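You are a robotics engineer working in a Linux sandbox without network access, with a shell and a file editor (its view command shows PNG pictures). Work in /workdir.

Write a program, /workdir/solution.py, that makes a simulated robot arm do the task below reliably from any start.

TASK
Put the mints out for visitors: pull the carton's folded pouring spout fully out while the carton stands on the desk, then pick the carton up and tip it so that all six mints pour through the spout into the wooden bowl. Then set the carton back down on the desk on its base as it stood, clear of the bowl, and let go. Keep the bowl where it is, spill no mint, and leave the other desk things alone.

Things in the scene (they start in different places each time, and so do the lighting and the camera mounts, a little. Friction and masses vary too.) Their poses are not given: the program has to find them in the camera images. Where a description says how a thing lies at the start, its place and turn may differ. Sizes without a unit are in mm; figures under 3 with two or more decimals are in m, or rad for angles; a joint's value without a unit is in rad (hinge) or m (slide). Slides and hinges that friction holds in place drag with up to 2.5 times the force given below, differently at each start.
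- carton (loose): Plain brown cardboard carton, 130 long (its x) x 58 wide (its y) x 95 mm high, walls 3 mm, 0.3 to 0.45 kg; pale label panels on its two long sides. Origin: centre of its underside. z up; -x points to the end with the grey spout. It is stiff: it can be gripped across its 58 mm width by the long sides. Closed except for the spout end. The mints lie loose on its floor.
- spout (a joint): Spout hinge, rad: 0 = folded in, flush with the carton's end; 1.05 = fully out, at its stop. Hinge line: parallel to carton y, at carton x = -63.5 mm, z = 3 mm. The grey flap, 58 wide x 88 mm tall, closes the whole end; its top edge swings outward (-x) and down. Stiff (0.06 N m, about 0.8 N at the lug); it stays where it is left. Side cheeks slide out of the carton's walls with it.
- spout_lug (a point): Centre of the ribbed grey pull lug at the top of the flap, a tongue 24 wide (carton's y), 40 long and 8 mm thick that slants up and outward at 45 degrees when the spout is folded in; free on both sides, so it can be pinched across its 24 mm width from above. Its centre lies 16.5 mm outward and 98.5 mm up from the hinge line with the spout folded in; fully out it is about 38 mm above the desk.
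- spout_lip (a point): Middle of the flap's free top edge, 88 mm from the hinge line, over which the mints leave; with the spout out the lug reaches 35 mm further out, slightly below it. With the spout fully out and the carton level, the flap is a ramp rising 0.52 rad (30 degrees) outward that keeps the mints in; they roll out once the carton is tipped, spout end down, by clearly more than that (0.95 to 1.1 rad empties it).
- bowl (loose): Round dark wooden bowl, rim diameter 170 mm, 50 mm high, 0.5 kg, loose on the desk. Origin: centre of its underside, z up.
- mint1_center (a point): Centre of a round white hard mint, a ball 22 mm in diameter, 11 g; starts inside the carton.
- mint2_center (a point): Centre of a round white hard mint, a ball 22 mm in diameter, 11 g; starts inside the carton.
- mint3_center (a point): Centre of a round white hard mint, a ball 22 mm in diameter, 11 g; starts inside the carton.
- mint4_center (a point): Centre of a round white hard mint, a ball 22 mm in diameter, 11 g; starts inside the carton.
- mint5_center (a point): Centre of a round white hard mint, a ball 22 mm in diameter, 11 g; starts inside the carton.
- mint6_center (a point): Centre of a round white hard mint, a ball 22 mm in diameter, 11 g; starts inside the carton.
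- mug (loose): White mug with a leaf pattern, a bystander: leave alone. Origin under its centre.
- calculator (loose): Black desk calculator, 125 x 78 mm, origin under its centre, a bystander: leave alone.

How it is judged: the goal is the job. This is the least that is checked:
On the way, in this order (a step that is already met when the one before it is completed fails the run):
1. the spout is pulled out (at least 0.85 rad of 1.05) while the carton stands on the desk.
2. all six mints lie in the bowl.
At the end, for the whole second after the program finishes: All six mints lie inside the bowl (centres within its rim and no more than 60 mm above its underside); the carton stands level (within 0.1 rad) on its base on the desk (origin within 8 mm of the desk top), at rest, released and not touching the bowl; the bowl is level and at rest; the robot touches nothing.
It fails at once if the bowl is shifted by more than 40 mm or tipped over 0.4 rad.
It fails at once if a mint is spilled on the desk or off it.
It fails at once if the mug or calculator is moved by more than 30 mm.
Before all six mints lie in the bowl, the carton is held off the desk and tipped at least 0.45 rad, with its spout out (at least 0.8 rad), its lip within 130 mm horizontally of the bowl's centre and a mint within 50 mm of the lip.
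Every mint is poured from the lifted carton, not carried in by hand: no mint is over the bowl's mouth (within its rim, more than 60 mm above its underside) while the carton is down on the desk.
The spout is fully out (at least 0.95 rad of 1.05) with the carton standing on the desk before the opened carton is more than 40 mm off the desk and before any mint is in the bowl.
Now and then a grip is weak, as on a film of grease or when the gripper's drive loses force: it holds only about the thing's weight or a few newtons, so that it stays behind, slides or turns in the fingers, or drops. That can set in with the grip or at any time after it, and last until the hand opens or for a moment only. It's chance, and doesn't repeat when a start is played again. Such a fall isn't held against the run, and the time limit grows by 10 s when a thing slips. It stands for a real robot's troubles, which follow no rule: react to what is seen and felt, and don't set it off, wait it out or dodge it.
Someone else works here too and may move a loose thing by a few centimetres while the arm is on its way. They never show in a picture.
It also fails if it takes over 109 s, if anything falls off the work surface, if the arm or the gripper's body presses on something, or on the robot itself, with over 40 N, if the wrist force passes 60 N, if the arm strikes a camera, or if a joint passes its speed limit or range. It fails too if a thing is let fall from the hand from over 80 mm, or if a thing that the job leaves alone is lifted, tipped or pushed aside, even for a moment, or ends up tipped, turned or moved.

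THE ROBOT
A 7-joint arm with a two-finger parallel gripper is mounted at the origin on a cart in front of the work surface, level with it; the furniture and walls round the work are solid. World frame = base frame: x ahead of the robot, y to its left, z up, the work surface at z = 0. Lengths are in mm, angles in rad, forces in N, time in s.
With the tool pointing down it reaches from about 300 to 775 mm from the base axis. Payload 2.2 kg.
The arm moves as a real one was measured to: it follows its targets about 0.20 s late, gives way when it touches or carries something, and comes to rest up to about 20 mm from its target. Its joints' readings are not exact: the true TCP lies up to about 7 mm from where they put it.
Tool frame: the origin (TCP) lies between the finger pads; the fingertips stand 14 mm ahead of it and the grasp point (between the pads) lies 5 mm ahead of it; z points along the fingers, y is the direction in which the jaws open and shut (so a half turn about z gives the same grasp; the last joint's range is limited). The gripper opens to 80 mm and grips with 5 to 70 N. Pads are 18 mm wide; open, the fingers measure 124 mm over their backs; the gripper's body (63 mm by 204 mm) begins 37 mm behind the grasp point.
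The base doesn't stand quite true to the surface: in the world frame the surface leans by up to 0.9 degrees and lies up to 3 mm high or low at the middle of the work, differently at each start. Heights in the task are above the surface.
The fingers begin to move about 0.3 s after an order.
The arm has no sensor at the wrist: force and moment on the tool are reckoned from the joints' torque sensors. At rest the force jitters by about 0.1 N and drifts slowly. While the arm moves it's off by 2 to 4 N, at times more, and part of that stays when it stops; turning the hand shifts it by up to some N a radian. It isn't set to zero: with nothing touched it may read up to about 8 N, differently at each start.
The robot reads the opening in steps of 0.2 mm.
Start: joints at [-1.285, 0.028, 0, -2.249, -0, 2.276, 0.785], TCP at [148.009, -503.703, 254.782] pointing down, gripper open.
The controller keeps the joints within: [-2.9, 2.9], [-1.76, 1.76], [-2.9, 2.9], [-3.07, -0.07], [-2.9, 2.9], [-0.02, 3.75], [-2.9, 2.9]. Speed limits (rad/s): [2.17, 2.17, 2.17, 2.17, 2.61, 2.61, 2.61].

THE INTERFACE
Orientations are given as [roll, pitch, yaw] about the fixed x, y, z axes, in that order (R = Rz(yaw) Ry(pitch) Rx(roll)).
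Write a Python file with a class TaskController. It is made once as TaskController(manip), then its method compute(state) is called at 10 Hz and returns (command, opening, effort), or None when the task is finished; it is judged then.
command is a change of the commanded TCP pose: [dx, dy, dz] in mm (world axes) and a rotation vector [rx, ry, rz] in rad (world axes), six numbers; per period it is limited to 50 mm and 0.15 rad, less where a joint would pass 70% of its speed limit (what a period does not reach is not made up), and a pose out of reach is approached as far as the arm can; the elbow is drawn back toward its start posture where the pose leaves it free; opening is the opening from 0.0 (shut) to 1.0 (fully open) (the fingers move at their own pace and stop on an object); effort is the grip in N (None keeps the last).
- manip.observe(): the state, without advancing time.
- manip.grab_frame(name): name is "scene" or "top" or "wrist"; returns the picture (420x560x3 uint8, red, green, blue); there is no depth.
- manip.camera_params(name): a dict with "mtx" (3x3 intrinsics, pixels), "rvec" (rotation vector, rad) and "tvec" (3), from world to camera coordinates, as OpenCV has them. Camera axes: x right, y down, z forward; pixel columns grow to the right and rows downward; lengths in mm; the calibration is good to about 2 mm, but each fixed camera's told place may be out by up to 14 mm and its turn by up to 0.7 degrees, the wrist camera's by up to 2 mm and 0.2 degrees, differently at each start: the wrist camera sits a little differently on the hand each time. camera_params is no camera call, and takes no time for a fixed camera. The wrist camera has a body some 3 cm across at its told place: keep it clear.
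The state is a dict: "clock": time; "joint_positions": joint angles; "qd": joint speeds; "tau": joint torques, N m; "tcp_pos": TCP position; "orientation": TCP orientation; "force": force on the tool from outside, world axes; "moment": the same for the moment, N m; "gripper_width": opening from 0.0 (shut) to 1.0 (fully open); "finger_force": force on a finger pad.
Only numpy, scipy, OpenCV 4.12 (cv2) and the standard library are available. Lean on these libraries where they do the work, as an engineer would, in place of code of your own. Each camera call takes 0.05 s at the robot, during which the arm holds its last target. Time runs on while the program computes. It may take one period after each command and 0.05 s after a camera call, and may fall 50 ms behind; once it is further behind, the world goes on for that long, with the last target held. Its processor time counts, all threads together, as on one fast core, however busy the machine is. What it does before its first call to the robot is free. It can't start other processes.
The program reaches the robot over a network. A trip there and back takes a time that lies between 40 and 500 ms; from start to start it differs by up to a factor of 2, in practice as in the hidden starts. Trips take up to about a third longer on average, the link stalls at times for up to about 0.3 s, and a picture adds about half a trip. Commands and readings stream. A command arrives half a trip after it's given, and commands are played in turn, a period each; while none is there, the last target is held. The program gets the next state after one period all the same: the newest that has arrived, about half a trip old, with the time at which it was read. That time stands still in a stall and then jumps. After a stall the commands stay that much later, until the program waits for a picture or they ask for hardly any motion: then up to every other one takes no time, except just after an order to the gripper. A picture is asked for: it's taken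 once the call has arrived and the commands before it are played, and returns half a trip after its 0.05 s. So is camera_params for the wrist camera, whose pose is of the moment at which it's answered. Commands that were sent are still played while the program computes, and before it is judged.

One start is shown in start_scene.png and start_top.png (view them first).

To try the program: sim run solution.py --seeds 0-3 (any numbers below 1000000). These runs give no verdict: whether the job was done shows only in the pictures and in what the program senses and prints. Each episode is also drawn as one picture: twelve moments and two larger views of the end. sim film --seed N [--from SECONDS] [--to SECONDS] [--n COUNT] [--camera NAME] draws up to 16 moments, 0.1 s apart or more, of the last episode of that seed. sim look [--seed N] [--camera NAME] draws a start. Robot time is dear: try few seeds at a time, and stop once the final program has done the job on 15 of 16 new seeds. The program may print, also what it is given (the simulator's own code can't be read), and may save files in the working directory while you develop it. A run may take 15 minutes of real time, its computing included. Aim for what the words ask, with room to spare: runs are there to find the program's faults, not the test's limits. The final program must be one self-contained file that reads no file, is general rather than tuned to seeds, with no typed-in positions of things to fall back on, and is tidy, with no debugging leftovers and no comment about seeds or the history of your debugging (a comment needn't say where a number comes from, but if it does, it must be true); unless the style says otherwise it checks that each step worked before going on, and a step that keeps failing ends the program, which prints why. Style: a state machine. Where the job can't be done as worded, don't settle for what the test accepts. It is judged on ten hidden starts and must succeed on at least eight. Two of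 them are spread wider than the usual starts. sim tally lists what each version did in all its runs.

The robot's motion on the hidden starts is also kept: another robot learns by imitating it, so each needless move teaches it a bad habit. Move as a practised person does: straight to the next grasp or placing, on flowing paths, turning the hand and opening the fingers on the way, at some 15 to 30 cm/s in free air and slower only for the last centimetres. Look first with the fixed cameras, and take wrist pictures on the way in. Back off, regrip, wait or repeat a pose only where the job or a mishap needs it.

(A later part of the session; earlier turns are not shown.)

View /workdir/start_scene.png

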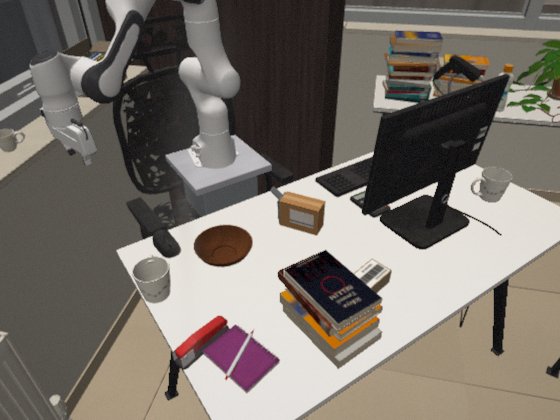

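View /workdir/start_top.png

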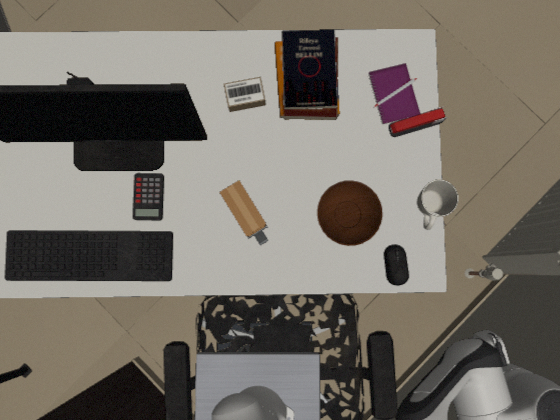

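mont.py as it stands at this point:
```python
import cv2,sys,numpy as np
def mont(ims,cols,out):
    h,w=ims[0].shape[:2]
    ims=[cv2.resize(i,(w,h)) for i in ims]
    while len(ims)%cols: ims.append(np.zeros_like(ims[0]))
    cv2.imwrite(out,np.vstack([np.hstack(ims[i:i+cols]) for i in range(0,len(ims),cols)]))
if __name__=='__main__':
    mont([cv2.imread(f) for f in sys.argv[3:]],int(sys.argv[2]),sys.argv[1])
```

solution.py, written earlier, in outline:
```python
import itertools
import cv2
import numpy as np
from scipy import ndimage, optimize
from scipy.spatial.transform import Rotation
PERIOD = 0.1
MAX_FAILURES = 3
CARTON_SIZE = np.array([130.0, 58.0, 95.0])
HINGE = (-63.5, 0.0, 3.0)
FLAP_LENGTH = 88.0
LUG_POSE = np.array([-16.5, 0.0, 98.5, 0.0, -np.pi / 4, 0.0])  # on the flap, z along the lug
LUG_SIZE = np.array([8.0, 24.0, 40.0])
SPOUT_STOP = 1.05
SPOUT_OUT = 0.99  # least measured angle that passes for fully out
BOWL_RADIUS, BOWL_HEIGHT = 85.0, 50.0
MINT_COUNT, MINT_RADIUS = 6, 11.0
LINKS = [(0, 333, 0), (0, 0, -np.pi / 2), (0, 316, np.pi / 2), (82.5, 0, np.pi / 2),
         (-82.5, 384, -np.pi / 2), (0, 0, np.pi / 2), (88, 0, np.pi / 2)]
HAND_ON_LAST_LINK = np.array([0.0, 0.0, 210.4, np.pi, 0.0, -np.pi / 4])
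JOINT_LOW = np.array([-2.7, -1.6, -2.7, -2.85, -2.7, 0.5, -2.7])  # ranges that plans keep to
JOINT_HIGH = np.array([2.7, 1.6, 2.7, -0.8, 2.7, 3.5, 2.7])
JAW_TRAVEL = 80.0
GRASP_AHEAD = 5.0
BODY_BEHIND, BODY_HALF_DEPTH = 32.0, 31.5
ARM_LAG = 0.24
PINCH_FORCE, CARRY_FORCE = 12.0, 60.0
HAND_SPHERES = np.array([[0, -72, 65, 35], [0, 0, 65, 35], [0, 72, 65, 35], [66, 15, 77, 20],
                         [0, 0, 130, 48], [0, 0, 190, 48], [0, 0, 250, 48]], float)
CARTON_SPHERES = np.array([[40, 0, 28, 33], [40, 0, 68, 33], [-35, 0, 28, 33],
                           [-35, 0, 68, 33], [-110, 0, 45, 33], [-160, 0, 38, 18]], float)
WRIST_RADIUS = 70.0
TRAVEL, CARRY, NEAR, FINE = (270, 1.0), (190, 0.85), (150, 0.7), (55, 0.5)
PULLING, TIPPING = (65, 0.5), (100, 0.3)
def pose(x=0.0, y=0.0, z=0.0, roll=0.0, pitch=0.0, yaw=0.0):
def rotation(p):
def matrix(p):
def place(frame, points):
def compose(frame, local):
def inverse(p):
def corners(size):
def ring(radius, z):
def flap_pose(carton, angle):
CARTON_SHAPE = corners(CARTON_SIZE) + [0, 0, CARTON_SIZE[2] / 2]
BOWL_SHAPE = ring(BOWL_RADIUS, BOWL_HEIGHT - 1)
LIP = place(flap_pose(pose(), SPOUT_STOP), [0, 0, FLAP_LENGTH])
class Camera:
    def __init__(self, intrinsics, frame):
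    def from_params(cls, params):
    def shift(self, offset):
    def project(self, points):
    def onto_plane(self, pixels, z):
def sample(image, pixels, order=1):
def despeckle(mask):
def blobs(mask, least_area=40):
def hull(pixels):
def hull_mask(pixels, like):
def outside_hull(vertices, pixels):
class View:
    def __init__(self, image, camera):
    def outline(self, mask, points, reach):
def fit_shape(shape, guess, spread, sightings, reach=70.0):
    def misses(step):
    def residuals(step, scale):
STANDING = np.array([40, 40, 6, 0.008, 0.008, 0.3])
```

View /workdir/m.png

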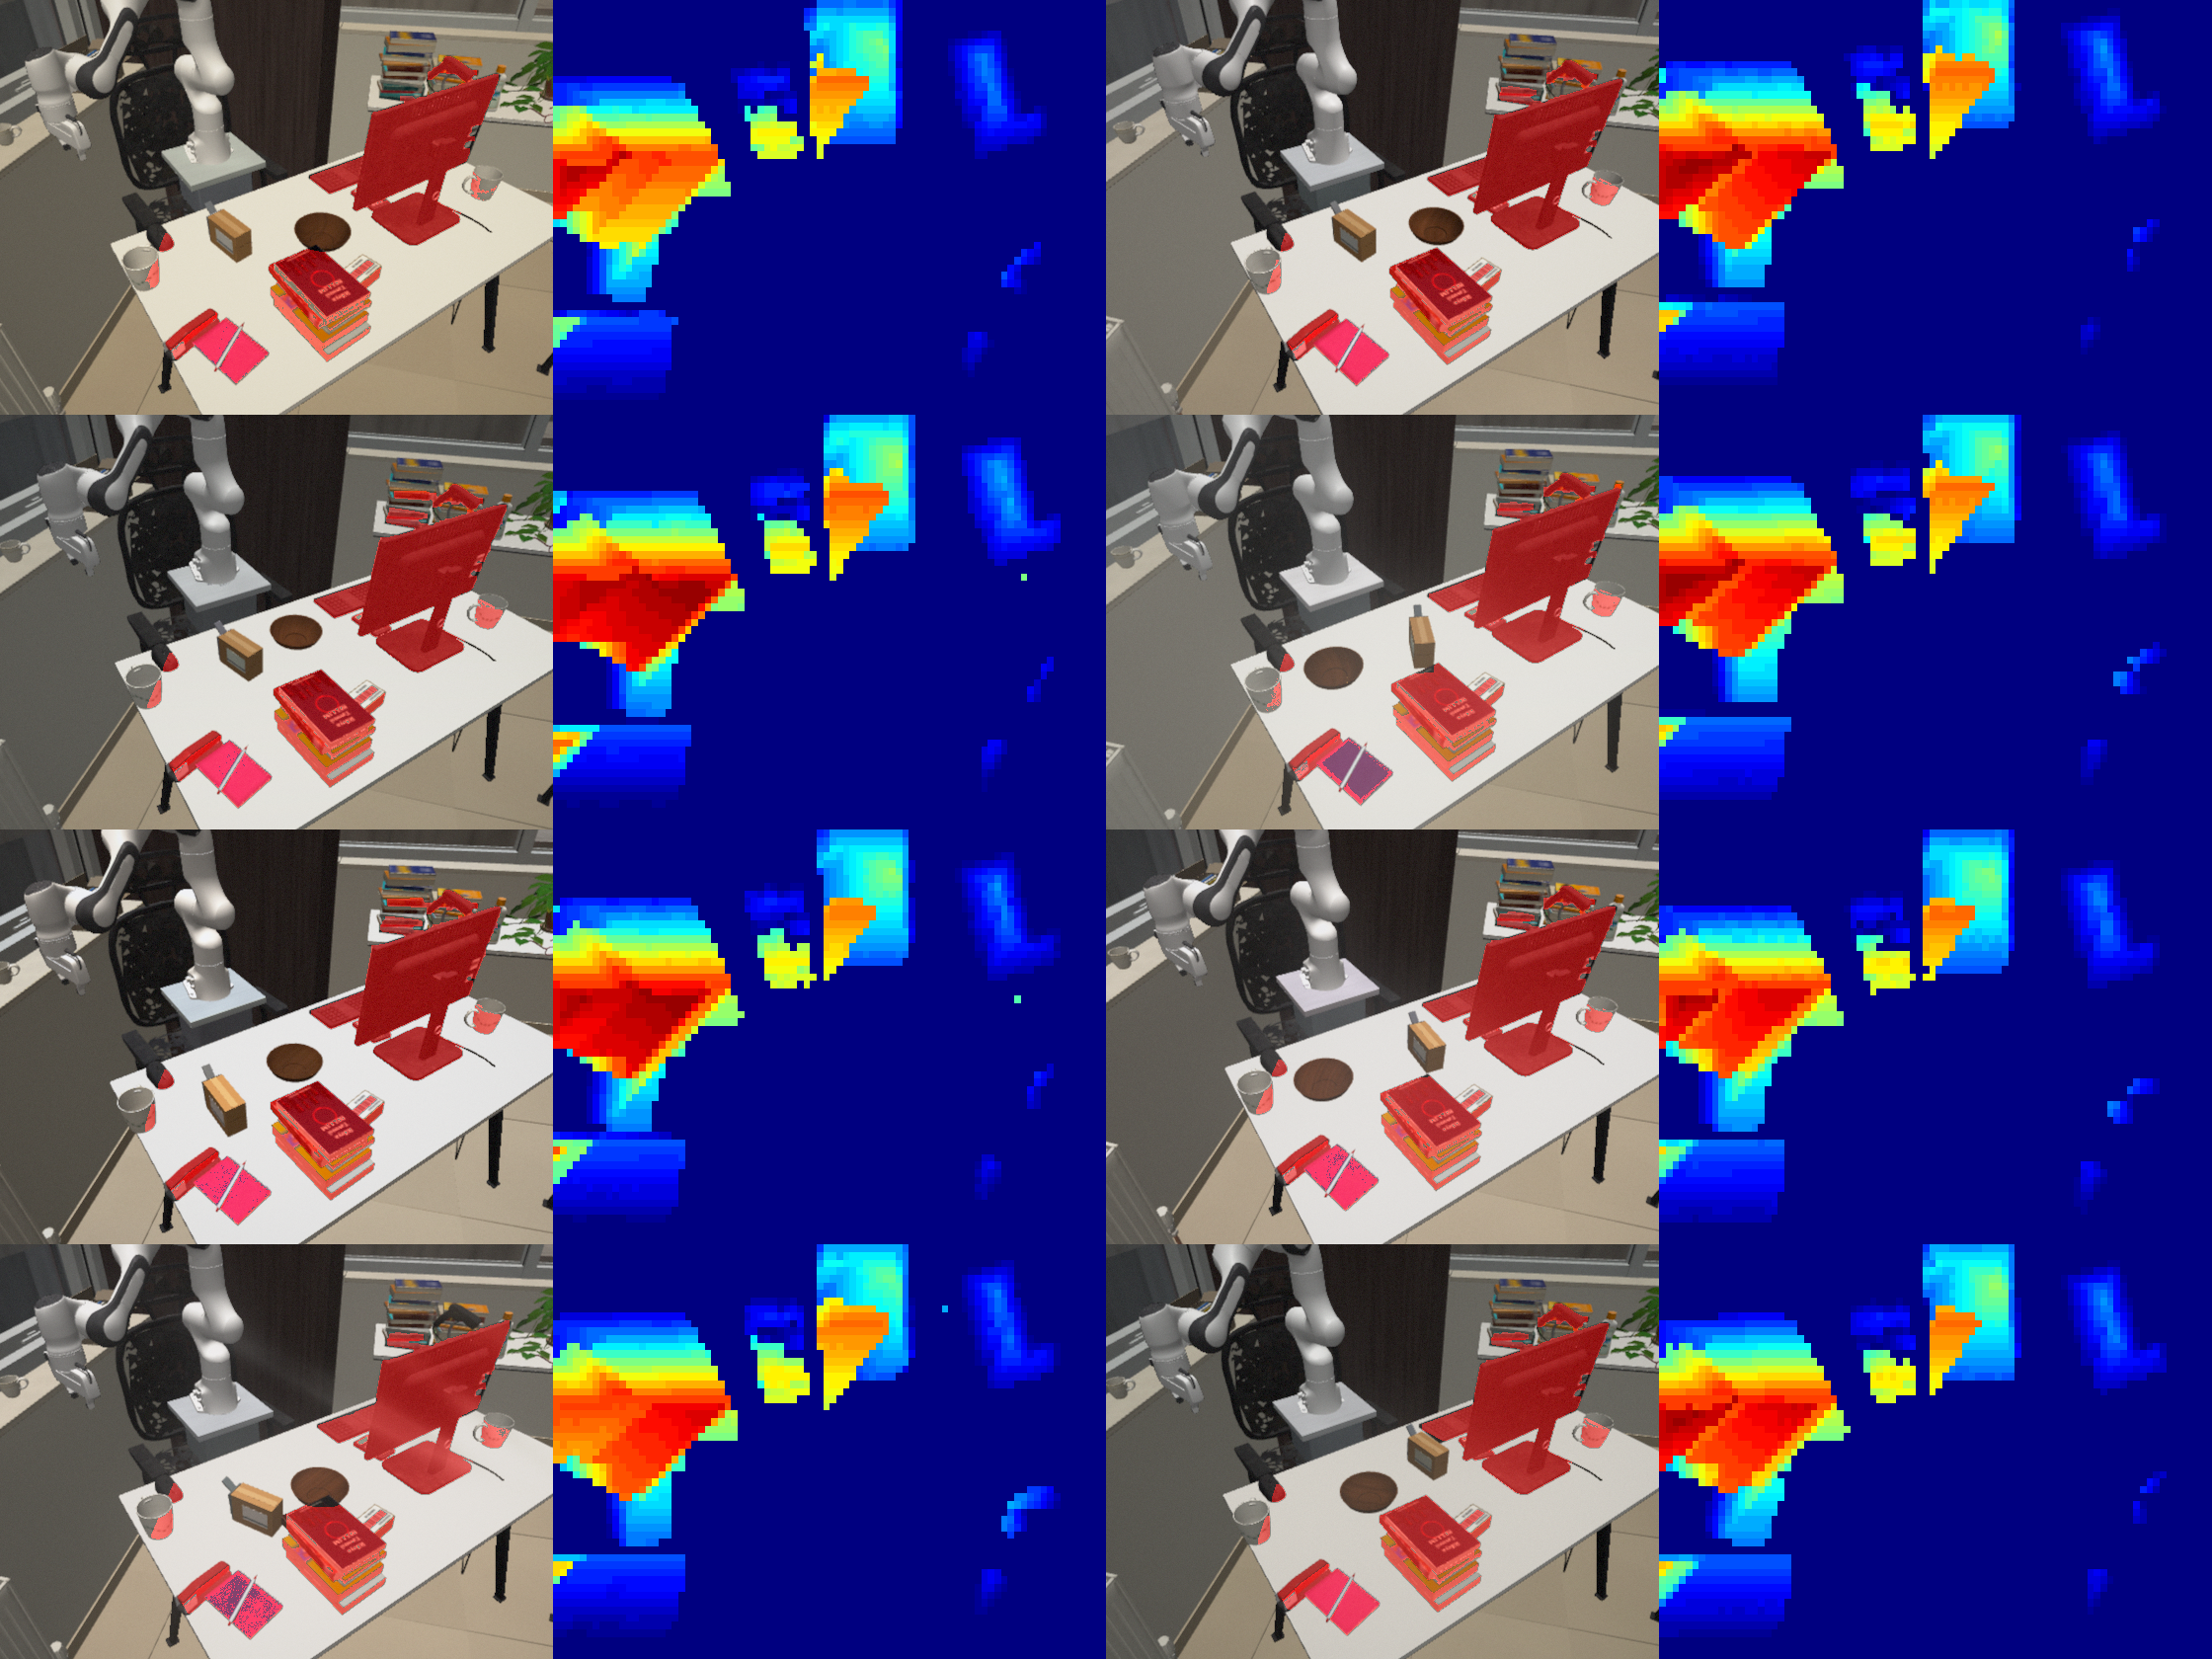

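```bash
cd /workdir; cat > t2.py <<'E'
import pickle,glob,time
from solution import *
from mont import mont
np.set_printoptions(precision=3,suppress=True,linewidth=200)
def ov(im,v,pts,edge,half=45):
    px=v.camera.project(pts); c=px.mean(0).astype(int)-half; S=5
    o=cv2.resize(im[c[1]:c[1]+2*half,c[0]:c[0]+2*half,::-1],None,fx=S,fy=S,interpolation=0)
    cv2.polylines(o,[((hull(px)-c+.5)*S).astype('i4')],1,(0,255,0))
    for e in edge: cv2.circle(o,tuple(((e-c+.5)*S).astype(int).tolist()),1,(255,0,0),-1)
    return o
ims=[]
for f in sorted(glob.glob('d/p_*')):
    d=pickle.load(open(f,'rb'))
    top,sc=[View(d[c][0],Camera.from_params(d[c][1])) for c in ('top','scene')]
    c,b=find_carton(top),find_bowl(top); bs,q=fit_bowl(sc,b); cs,q2=fit_carton(sc,c,SLIDING)
    for n,v,p,sh,m in(('top',top,c,CARTON_SHAPE,top.cardboard),('scene',sc,cs,CARTON_SHAPE,sc.cardboard),('scene',sc,bs,BOWL_SHAPE,sc.wood)):
        ims.append(ov(d[n][0],v,place(p,sh),v.outline(m,place(p,sh),70)))
mont([cv2.resize(i,(330,330),interpolation=cv2.INTER_AREA) for i in ims],6,'m.png')
for f in sorted(glob.glob('d/q_*')):
    fr=pickle.load(open(f,'rb'))[1]
    c=find_carton(View(fr[0][1],Camera.from_params(fr[0][2])))
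    for x in fr[3:]:
        if x[0]=='wrist':
            v=View(x[1],Camera.from_params(x[2])); p,q=fit_carton(v,c,STANDING)
            e=v.outline(v.cardboard,place(p,CARTON_SHAPE),70)
            def r(z):
                s=CARTON_SHAPE.copy(); s[:4,0]+=z[6]
                return np.r_[outside_hull(v.camera.project(place(z[:6],s)),e),z[3]*100,z[6]*.01]
            o=optimize.least_squares(r,np.r_[p,0],loss='soft_l1'); print(o.x,o.fun.std(),r(np.r_[p,0]).std())
E
python3 t2.py
```

View /workdir/m.png

```text
[ 523.588 -178.468   -2.791   -0.011   -0.02     0.273   -0.032] 0.1093916267075572 0.1398992110169782
[ 523.832 -176.485   -1.66    -0.012   -0.02     0.274    0.01 ] 0.1598711363459749 0.18616343538229804
[ 522.948 -179.755   -1.806   -0.014   -0.019    0.272    0.213] 0.17368393081048145 0.1883221963980197
[ 526.405 -186.059   -2.616   -0.006   -0.011    0.219   -0.513] 0.19154284896621995 0.21478539664874635
[ 525.777 -184.146   -0.976   -0.008   -0.011    0.22    -0.034] 0.12283682478770637 0.13020779653214534
[ 524.811 -187.41    -1.283   -0.011   -0.013    0.218   -0.003] 0.15997311369504644 0.16406895992188752
```

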